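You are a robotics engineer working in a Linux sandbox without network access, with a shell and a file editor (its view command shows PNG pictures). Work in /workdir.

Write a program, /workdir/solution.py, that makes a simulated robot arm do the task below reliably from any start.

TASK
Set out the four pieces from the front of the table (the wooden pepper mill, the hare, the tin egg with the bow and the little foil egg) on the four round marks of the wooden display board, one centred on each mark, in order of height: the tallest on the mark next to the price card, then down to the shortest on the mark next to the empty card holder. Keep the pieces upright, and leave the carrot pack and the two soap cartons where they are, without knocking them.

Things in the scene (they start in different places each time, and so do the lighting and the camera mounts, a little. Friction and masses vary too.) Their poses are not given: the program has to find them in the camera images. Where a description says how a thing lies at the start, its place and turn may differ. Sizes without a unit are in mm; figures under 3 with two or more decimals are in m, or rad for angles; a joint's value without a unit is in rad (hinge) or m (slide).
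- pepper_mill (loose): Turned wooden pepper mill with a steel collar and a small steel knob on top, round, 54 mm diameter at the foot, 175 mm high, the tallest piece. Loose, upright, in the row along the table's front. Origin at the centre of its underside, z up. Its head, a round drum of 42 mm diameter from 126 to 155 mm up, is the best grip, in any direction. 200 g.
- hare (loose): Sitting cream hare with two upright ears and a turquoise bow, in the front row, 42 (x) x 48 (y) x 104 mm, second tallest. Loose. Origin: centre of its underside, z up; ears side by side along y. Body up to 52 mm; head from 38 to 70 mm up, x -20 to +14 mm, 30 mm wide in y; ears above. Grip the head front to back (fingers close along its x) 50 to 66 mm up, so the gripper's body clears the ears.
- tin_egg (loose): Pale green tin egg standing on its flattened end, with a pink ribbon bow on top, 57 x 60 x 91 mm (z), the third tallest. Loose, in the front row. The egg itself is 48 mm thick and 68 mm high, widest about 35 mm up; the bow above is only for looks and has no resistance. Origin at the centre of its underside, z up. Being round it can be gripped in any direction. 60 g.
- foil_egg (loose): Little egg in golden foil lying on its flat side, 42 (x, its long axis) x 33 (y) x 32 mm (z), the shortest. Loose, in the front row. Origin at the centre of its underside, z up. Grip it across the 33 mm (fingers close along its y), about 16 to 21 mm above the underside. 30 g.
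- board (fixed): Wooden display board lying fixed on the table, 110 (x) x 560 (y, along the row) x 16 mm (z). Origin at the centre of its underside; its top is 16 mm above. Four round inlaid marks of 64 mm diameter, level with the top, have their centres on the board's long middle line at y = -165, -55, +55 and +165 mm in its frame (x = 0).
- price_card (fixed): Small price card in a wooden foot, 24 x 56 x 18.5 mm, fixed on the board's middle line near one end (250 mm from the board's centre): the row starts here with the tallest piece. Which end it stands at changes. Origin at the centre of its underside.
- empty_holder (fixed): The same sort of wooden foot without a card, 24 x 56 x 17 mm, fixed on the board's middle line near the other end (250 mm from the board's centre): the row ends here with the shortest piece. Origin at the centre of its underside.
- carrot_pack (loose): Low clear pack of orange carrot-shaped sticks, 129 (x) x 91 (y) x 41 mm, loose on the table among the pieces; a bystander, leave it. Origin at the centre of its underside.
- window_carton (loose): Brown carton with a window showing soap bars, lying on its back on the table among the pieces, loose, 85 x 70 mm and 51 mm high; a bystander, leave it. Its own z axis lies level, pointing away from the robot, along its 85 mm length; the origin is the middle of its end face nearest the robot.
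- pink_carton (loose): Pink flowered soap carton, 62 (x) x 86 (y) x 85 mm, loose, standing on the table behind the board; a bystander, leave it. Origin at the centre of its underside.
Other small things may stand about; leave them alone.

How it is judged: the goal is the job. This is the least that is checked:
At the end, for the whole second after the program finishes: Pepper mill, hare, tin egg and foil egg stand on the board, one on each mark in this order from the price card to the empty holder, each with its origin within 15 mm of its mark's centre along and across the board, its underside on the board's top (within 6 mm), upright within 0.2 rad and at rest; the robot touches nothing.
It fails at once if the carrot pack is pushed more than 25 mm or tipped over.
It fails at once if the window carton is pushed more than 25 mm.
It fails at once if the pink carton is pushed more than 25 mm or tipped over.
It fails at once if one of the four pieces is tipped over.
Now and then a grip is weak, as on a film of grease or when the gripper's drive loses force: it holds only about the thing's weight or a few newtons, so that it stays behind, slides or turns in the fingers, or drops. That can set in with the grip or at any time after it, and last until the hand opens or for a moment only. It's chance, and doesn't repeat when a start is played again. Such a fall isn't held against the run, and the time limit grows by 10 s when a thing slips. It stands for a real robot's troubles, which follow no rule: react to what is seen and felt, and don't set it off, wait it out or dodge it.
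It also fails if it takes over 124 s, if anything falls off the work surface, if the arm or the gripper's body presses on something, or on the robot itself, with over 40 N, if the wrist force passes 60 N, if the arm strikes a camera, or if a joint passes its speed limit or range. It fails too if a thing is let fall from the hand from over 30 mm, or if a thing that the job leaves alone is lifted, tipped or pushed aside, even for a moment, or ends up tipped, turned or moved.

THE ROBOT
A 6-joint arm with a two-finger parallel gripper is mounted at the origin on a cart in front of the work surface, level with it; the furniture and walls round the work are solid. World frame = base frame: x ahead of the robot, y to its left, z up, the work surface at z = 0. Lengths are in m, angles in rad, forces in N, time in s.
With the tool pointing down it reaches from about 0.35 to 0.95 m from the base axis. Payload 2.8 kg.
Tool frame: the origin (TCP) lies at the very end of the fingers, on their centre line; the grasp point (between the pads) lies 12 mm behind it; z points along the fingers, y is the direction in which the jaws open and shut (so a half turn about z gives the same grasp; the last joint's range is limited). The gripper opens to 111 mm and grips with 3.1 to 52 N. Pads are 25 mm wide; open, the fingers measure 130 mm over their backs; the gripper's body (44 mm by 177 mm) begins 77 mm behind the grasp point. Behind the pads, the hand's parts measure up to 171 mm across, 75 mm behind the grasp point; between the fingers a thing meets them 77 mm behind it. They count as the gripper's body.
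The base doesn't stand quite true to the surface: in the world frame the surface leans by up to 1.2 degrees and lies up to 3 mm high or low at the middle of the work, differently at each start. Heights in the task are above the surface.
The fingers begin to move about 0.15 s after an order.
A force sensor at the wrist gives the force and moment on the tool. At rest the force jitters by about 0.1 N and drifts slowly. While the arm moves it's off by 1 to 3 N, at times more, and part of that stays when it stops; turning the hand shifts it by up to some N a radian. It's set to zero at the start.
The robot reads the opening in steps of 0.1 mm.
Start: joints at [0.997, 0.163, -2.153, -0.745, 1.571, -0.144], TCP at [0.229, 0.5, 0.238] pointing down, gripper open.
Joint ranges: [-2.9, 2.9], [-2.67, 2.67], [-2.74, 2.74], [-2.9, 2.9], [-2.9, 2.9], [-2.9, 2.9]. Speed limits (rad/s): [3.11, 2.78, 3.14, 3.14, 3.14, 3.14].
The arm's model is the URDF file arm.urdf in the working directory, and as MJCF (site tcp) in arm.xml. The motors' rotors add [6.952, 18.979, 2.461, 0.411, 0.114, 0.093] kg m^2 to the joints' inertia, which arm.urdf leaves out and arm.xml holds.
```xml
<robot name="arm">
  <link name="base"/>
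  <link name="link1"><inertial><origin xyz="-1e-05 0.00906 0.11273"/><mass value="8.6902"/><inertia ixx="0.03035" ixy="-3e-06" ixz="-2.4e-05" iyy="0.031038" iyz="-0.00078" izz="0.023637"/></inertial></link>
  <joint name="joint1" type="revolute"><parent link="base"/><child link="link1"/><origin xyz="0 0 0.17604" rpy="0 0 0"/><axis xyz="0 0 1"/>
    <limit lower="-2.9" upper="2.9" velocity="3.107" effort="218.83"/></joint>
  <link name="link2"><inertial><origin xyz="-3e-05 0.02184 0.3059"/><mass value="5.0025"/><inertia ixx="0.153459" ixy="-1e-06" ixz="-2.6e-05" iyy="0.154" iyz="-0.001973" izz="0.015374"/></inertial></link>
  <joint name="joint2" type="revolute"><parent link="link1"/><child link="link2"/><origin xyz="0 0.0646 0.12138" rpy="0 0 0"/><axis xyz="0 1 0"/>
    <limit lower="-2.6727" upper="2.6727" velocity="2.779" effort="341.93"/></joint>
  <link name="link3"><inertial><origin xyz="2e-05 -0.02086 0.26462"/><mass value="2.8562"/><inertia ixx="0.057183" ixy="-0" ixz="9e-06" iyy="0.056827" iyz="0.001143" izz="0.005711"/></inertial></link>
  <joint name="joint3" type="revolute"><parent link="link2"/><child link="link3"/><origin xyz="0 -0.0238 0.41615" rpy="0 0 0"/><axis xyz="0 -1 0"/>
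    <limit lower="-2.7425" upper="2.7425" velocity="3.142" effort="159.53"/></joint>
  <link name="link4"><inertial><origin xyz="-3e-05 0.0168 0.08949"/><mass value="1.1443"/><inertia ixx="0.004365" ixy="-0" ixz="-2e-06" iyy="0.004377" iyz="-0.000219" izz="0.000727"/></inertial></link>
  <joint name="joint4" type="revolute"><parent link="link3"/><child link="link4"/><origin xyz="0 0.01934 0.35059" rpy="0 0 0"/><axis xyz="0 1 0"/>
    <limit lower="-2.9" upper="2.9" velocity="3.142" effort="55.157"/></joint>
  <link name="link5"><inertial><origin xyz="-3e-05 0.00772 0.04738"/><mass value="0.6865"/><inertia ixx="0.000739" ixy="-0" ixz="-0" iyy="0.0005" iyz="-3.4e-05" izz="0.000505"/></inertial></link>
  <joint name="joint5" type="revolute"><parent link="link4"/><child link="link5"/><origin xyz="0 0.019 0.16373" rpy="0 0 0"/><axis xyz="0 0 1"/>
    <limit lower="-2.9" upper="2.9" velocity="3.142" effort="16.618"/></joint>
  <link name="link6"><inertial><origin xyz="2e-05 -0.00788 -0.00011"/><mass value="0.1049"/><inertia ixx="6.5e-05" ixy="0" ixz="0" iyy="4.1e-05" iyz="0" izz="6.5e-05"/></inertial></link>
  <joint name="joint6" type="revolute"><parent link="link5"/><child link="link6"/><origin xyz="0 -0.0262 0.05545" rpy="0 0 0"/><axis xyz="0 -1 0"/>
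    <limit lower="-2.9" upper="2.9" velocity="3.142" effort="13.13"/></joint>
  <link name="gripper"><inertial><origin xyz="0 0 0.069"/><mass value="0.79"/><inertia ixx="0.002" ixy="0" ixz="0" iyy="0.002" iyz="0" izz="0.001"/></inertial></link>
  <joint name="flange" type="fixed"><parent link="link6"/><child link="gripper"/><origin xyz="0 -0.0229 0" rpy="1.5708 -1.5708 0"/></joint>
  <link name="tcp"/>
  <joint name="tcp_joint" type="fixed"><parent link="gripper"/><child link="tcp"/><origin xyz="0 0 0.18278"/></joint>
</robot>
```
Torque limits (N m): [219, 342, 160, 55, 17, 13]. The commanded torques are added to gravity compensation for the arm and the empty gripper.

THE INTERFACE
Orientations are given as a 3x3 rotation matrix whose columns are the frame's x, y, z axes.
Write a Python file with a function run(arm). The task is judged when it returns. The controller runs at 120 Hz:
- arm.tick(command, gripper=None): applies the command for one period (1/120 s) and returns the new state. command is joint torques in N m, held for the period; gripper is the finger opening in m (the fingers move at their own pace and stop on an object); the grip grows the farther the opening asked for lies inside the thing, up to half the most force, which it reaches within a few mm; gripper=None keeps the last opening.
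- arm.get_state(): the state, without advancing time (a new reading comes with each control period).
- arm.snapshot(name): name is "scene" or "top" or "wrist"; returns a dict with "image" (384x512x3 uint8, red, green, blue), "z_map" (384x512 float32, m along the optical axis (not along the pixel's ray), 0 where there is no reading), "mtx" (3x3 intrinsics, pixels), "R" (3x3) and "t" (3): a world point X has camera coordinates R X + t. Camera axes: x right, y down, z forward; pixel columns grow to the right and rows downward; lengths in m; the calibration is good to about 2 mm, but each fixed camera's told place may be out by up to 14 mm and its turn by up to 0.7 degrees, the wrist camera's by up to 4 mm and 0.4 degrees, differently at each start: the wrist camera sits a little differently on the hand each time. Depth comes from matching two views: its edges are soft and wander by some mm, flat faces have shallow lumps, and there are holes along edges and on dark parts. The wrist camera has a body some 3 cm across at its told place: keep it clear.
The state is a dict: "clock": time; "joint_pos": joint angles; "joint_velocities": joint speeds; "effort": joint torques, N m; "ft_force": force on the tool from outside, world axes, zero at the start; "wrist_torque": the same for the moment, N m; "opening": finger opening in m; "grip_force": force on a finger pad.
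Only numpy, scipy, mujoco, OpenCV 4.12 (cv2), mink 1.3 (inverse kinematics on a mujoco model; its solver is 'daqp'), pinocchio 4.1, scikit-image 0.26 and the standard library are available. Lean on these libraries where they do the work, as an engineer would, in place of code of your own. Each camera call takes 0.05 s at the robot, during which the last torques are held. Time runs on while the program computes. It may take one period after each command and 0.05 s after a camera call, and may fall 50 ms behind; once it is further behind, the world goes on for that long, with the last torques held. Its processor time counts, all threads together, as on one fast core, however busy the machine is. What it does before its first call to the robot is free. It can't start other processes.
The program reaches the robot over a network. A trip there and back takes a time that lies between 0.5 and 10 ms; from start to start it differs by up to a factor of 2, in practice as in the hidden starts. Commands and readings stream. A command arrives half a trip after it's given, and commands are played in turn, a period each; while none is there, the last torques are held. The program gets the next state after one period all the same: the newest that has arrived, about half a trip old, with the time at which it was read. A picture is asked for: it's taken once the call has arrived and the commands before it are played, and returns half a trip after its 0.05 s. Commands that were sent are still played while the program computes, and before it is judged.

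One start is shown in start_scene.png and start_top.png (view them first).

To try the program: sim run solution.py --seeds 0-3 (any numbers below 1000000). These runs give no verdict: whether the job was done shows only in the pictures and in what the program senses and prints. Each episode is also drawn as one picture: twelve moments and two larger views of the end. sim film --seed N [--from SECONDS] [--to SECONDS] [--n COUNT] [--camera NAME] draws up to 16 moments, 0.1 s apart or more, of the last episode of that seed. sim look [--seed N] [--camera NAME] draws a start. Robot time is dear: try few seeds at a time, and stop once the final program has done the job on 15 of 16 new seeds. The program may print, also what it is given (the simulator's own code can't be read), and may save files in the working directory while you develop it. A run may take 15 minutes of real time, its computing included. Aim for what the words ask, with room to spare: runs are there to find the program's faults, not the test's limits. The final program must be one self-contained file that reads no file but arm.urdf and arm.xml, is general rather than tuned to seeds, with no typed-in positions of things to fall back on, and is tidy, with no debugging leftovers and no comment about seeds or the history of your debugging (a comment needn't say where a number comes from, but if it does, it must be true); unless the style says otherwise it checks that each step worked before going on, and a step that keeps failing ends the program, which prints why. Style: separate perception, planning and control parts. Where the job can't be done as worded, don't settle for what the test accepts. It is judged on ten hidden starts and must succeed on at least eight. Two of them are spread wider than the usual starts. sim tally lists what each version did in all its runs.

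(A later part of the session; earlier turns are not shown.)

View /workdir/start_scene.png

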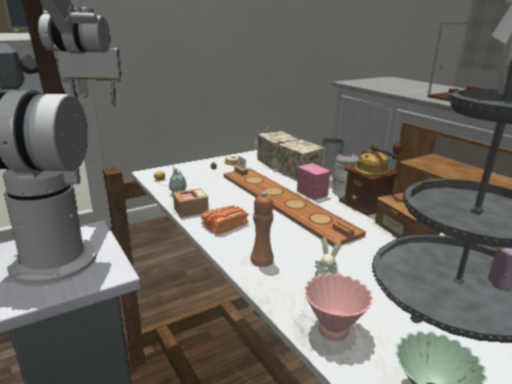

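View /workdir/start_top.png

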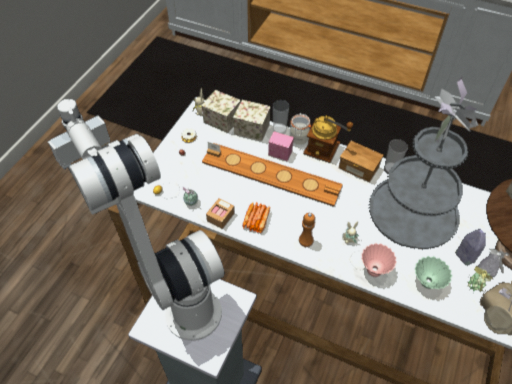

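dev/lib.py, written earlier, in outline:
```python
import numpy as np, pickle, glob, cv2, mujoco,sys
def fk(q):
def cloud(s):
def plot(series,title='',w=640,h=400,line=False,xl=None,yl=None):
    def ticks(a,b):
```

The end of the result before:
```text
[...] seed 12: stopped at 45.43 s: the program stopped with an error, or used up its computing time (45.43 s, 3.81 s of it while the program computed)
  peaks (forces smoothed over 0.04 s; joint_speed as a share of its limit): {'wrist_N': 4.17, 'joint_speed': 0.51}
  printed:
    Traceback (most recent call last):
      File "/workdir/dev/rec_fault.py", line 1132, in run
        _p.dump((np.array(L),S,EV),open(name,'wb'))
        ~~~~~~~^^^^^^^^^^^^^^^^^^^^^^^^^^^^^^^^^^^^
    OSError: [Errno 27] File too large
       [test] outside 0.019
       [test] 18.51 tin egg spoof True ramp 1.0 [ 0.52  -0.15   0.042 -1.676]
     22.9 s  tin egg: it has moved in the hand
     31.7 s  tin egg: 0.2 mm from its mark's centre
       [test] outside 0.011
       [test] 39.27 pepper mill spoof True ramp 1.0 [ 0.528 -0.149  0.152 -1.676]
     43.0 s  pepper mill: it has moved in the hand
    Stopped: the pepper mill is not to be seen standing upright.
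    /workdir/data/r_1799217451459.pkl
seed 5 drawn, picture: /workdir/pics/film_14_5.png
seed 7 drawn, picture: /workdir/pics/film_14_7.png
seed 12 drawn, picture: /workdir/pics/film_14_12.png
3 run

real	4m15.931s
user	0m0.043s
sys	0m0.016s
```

```bash
cd /workdir; ls -la data; rm data/r_1799217451459.pkl; sim film --seed 12 --from 39.3 --to 42.6 --n 16 --camera wrist; sim film --seed 7 --from 53.4 --to 58 --n 16 --camera wrist; python dev/an.py data/r_1799217571505.pkl 73 77 | tail -32; cp pics/an.png pics/an5.png;  python dev/an.py data/r_1799217516879.pkl 12.5 15.5 | head -8
```

View /workdir/pics/part_2_12.png

View /workdir/pics/part_3_7.png

```text
total 491704
drwxr-xr-x 2 agent agent     4096 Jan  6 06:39 .
drwxr-xr-x 5 agent agent     4096 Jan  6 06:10 ..
-rw-r--r-- 1 agent agent  4130590 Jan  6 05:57 p0_1799215074414.pkl
-rw-r--r-- 1 agent agent 21869537 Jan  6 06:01 p1_1799215295677.pkl
-rw-r--r-- 1 agent agent 21869537 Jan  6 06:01 p1_1799215295725.pkl
-rw-r--r-- 1 agent agent 41313258 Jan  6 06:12 r_1799215952266.pkl
-rw-r--r-- 1 agent agent 41363951 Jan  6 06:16 r_1799216192237.pkl
-rw-r--r-- 1 agent agent 45598931 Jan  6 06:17 r_1799216233736.pkl
-rw-r--r-- 1 agent agent 55443835 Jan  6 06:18 r_1799216298152.pkl
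-rw-r--r-- 1 agent agent 49797591 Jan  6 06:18 r_1799216304945.pkl
-rw-r--r-- 1 agent agent 19897406 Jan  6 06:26 r_1799216785764.pkl
-rw-r--r-- 1 agent agent 45545026 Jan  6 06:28 r_1799216886456.pkl
-rw-r--r-- 1 agent agent 67108864 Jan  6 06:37 r_1799217451459.pkl
-rw-r--r-- 1 agent agent 38871299 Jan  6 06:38 r_1799217516879.pkl
-rw-r--r-- 1 agent agent 50657008 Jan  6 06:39 r_1799217571505.pkl
picture: /workdir/pics/part_2_12.png
picture: /workdir/pics/part_3_7.png
47.01 lower snap104 cpu0.10 (array([ 0.6197, -0.024 ,  0.0338,  1.4661]), 'tin egg')
48.84 transfer snap104 cpu1.04 ('tin egg', None)
48.89 locate snap105 cpu0.06 ('tin egg', array([ 0.6202, -0.0239]), array([ 0.6202, -0.0239]), np.float64(2.9207350907812133))
50.29 locate snap106 cpu0.05 ('hare', array([0.4148, 0.2913]), array([0.4176, 0.2901]), np.float64(1.1663036980736585))
50.29 plan_carry snap106 cpu0.19 ('hare', array([0.4176, 0.2901, 0.046 , 1.1663]), 0.052000000000000005, np.float64(0.010481996698678692), 'z', np.float64(0.054), np.float64(0.07), 'yaw', np.float64(1.59), 'T', np.float64(4.0))
52.90 close snap106 cpu0.05 (0.03232, 26.00077993789455)
58.38 lower snap139 cpu0.05 (array([0.5424, 0.0861, 0.0642, 1.576 ]), 'hare')
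60.04 transfer snap139 cpu1.44 ('hare', 'it has moved in the hand')
60.09 locate snap140 cpu0.06 ('hare', array([0.5477, 0.0841]), array([0.5507, 0.0844]), np.float64(1.653752457522423))
60.09 plan_carry snap140 cpu0.18 ('hare', array([0.5507, 0.0844, 0.046 , 1.6538]), 0.058, np.float64(0.03356966316223382), 'z', np.float64(0.07), np.float64(0.07), 'yaw', np.float64(1.65), 'T', np.float64(0.8))
62.85 close snap140 cpu0.03 (0.03232, 26.000013184529962)
65.99 lower snap157 cpu0.05 (array([0.6298, 0.086 , 0.0618, 1.6538]), 'hare')
67.69 transfer snap157 cpu0.69 ('hare', None)
67.75 locate snap158 cpu0.06 ('hare', array([0.6266, 0.0859]), array([0.6296, 0.086 ]), np.float64(1.6238749897730786))
69.58 locate snap159 cpu0.04 ('foil egg', array([ 0.3581, -0.3737]), array([ 0.3581, -0.3737]), np.float64(3.0963438128246885))
69.58 plan_carry snap159 cpu0.20 ('foil egg', array([ 0.3581, -0.3737,  0.005 , -0.0452]), 0.051000000000000004, np.float64(0.011914425228483398), 'z', np.float64(0.013), np.float64(0.029), 'yaw', np.float64(1.42), 'T', np.float64(5.3))
72.58 close snap159 cpu0.03 (0.030603, 26.000133169291075)
73.29 lower snap160 cpu0.02 (array([ 0.3581, -0.3736,  0.003 , -0.0452]), 'foil egg')
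75.13 transfer snap160 cpu0.53 ('foil egg', 'the grip is weak')
75.19 locate snap161 cpu0.03 ('foil egg', array([ 0.3566, -0.3706]), array([ 0.3566, -0.3706]), np.float64(3.0139028319108676))
75.19 plan_carry snap161 cpu0.14 ('foil egg', array([ 0.3566, -0.3706,  0.005 , -0.1277]), 0.057, np.float64(0.012672444741128943), 'z', np.float64(0.013), np.float64(0.029), 'yaw', np.float64(-1.59), 'T', np.float64(5.2))
78.10 close snap161 cpu0.03 (0.030603, 25.99969035225513)
85.37 lower snap209 cpu0.06 (array([ 0.6125, -0.1338,  0.0206, -1.5938]), 'foil egg')
87.26 transfer snap209 cpu1.27 ('foil egg', None)
87.31 locate snap210 cpu0.06 ('foil egg', array([ 0.6133, -0.1344]), array([ 0.6133, -0.1344]), np.float64(1.5586603754670927))
Calibration(mount=array([[ 1.    ,  0.0023,  0.0003, -0.0001],
       [-0.0023,  1.    , -0.0008,  0.0024],
       [-0.0003,  0.0008,  1.    , -0.0007],
       [ 0.    ,  0.    ,  0.    ,  1.    ]]), table=array([[ 1.    ,  0.    ,  0.0001,  0.    ],
       [ 0.    ,  0.9999, -0.0173,  0.    ],
       [-0.0001,  0.0173,  0.9999, -0.0012],
       [ 0.    ,  0.    ,  0.    ,  1.    ]]))
9.00 __init__ snap6 cpu1.25 None
9.00 plan_order snap6 cpu0.71 ['pepper mill', 'hare', 'tin egg', 'foil egg']
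11.12 locate snap7 cpu0.04 ('pepper mill', array([ 0.4714, -0.2265]), array([ 0.4714, -0.2265]), np.float64(2.9070942428778297))
11.12 plan_carry snap7 cpu0.17 ('pepper mill', array([ 0.4714, -0.2265,  0.128 , -1.6755]), 0.066, np.float64(0.05), 'z', np.float64(0.136), np.float64(0.152), 'yaw', np.float64(-1.68), 'T', np.float64(1.6))
13.36 close snap7 cpu0.04 (0.041511, 26.00025232721279)
14.21 lower snap9 cpu0.05 (array([ 0.4714, -0.2265,  0.126 , -1.6755]), 'pepper mill')
15.57 transfer snap9 cpu0.59 ('pepper mill', 'the grip is weak')
15.62 locate snap10 cpu0.05 ('pepper mill', array([ 0.4717, -0.2266]), array([ 0.4717, -0.2266]), np.float64(2.760900948277076))
```

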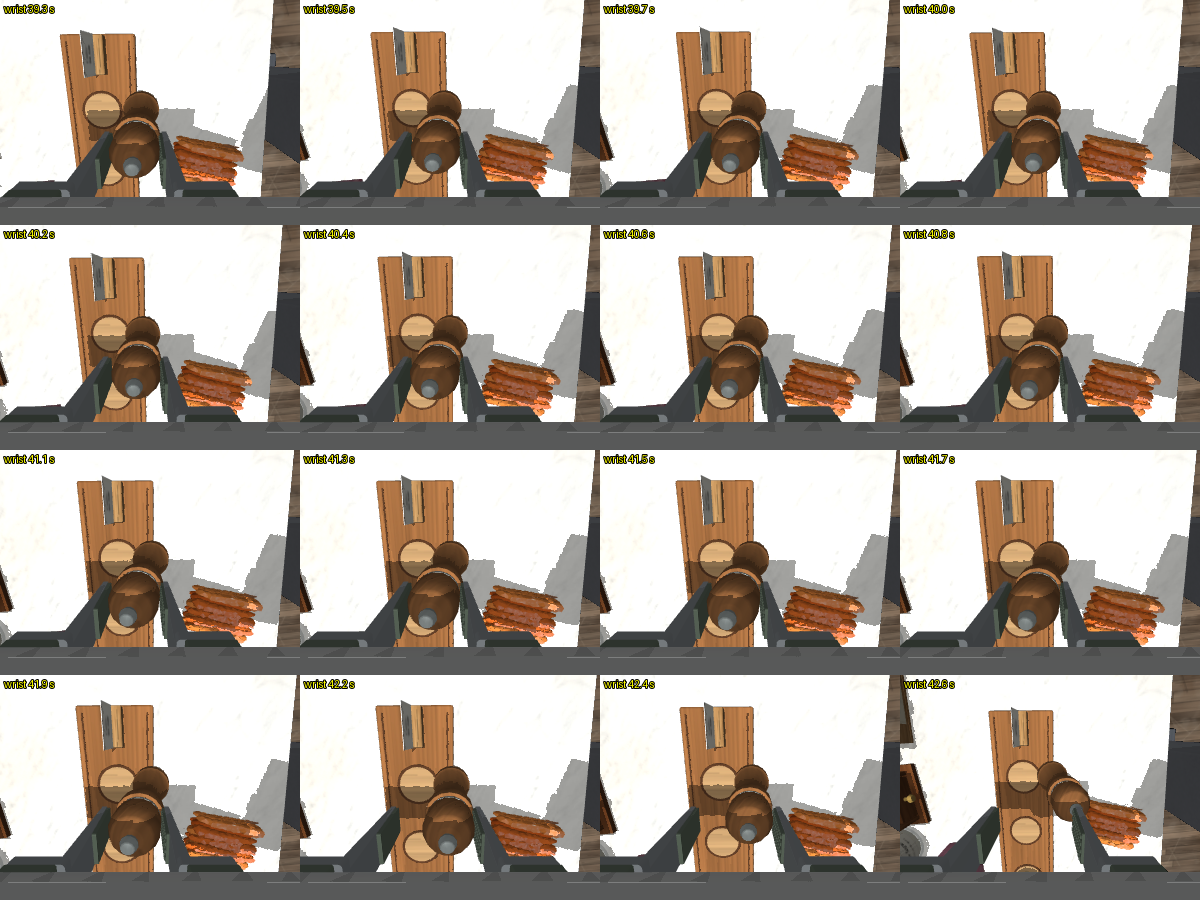

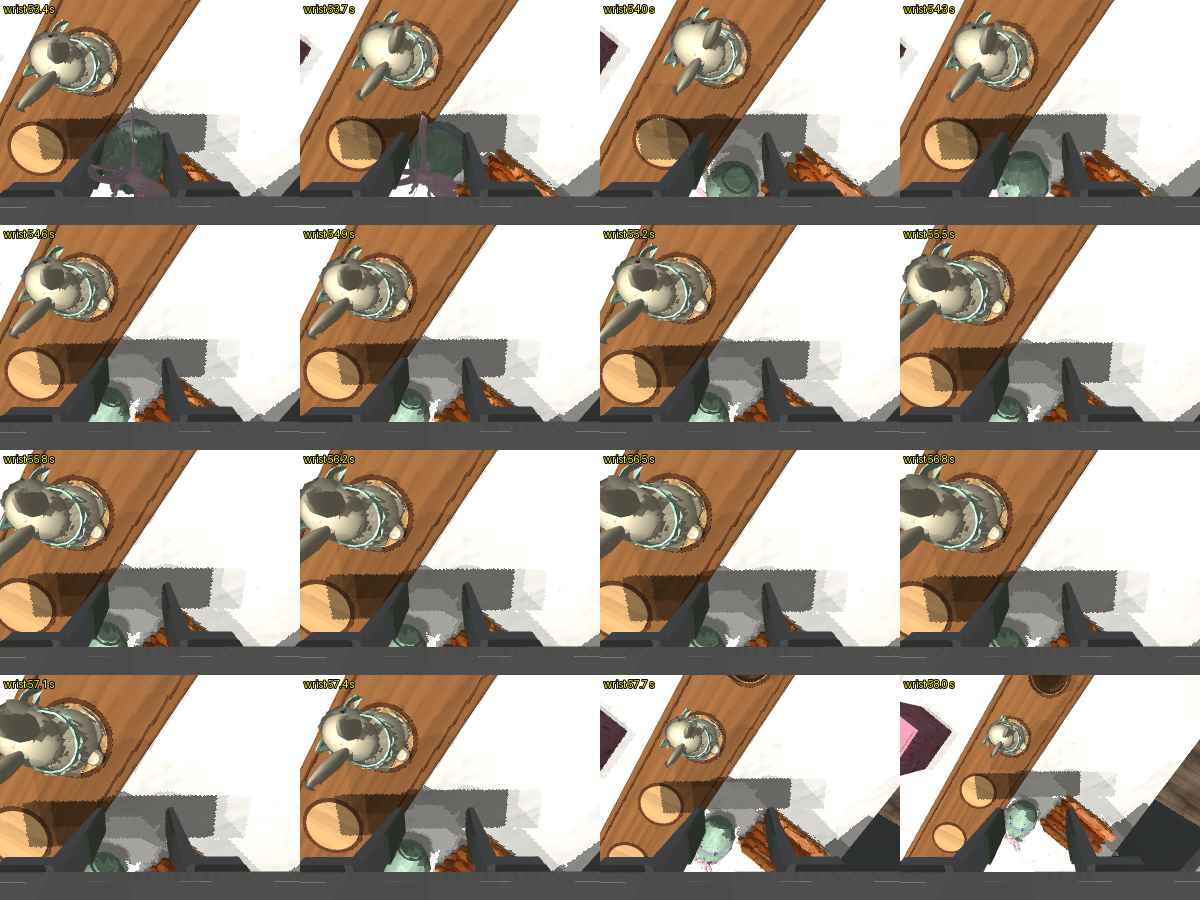

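```bash
cd /workdir; mkdir -p looks; time (for s in $(seq 100 219); do f=$(sim look --seed $s --camera top | awk '{print $2}'); mv $f looks/$s.png; done)
cat > dev/v14.py <<'E'
from lib import *
d=pickle.load(open(glob.glob('data/p0*')[0],'rb'))['top']; ref=cv2.cvtColor(d['image'],cv2.COLOR_RGB2GRAY); P=cloud(d)
sift=cv2.SIFT_create(contrastThreshold=0.02); up=lambda g:cv2.resize(g,None,fx=2,fy=2)
k0,d0=sift.detectAndCompute(up(ref),None); out=[];ims=[]
for f in sorted(glob.glob('looks/*.png')):
    im=cv2.imread(f); k1,d1=sift.detectAndCompute(up(cv2.cvtColor(im,cv2.COLOR_BGR2GRAY)),None)
    M=[a for a,b in cv2.BFMatcher().knnMatch(d0,d1,k=2) if a.distance<.8*b.distance]
    X=np.array([P[int(k0[a.queryIdx].pt[1]/2),int(k0[a.queryIdx].pt[0]/2)] for a in M],np.float64); U=np.array([k1[a.trainIdx].pt for a in M])/2-.25
    ok,r,t,inl=cv2.solvePnPRansac(X,U,d['mtx'],None,reprojectionError=2,iterationsCount=300)
    xs,ys=np.meshgrid(np.arange(.62,.30,-.002),np.arange(.5,-.5,-.002),indexing='ij')
    uv=cv2.projectPoints(np.c_[xs.ravel(),ys.ravel(),np.full(xs.size,.022)],r,t,d['mtx'],None)[0].reshape(*xs.shape,2).astype(np.float32)
    o=cv2.remap(im,uv,None,cv2.INTER_LINEAR); b,g,rr=[o[...,i].astype(float)+1 for i in range(3)]
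    for name,mk in (('foil',(g>1.7*b)&(rr<1.33*g)&(g>70)&(xs<.57)&(xs>.33)),('tin',(g>1.1*rr)&(g>1.03*b)&(xs>.33))):
        n,l,st,c=cv2.connectedComponentsWithStats(mk.astype(np.uint8))
        if n>1 and st[1:,4].max()>80:
            i=1+st[1:,4].argmax(); x,y=.62-.002*c[i,1],.5-.002*c[i,0]
            if name=='tin': x-=.012;y-=.007
            out.append((np.hypot(x,y),x,y,f,name))
    o[np.abs(np.hypot(xs,ys)-.4)<.001]=(0,0,255); o=np.ascontiguousarray(o[40:,130:370]); cv2.putText(o,f[6:9],(0,14),0,.5,(255,0,0),2); ims.append(o)
out.sort(); [print('%.3f %.3f %.3f'%o[:3],o[3:]) for o in out[:14]]; print(len(out))
grid(ims,8,'v14.png'); A=np.array([o[:3] for o in out]); cv2.imwrite('pics/v14b.png',plot([(-A[:,2],A[:,1])],w=900,h=300))
E
python dev/v14.py
```

View /workdir/pics/v14.png

```text
0.425 0.402 0.136 ('looks/141.png', 'tin')
0.426 0.415 0.098 ('looks/201.png', 'tin')
0.431 0.424 0.074 ('looks/121.png', 'tin')
0.433 0.407 0.147 ('looks/129.png', 'foil')
0.433 0.421 0.100 ('looks/208.png', 'foil')
0.433 0.385 0.198 ('looks/218.png', 'foil')
0.435 0.416 -0.128 ('looks/168.png', 'tin')
0.436 0.430 -0.072 ('looks/175.png', 'foil')
0.436 0.422 0.112 ('looks/137.png', 'tin')
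0.437 0.388 0.201 ('looks/127.png', 'tin')
0.445 0.415 -0.160 ('looks/103.png', 'tin')
0.446 0.383 -0.229 ('looks/170.png', 'foil')
0.447 0.410 -0.177 ('looks/182.png', 'tin')
0.447 0.428 0.129 ('looks/157.png', 'tin')
224

real	6m51.099s
user	0m5.094s
sys	0m1.538s
```

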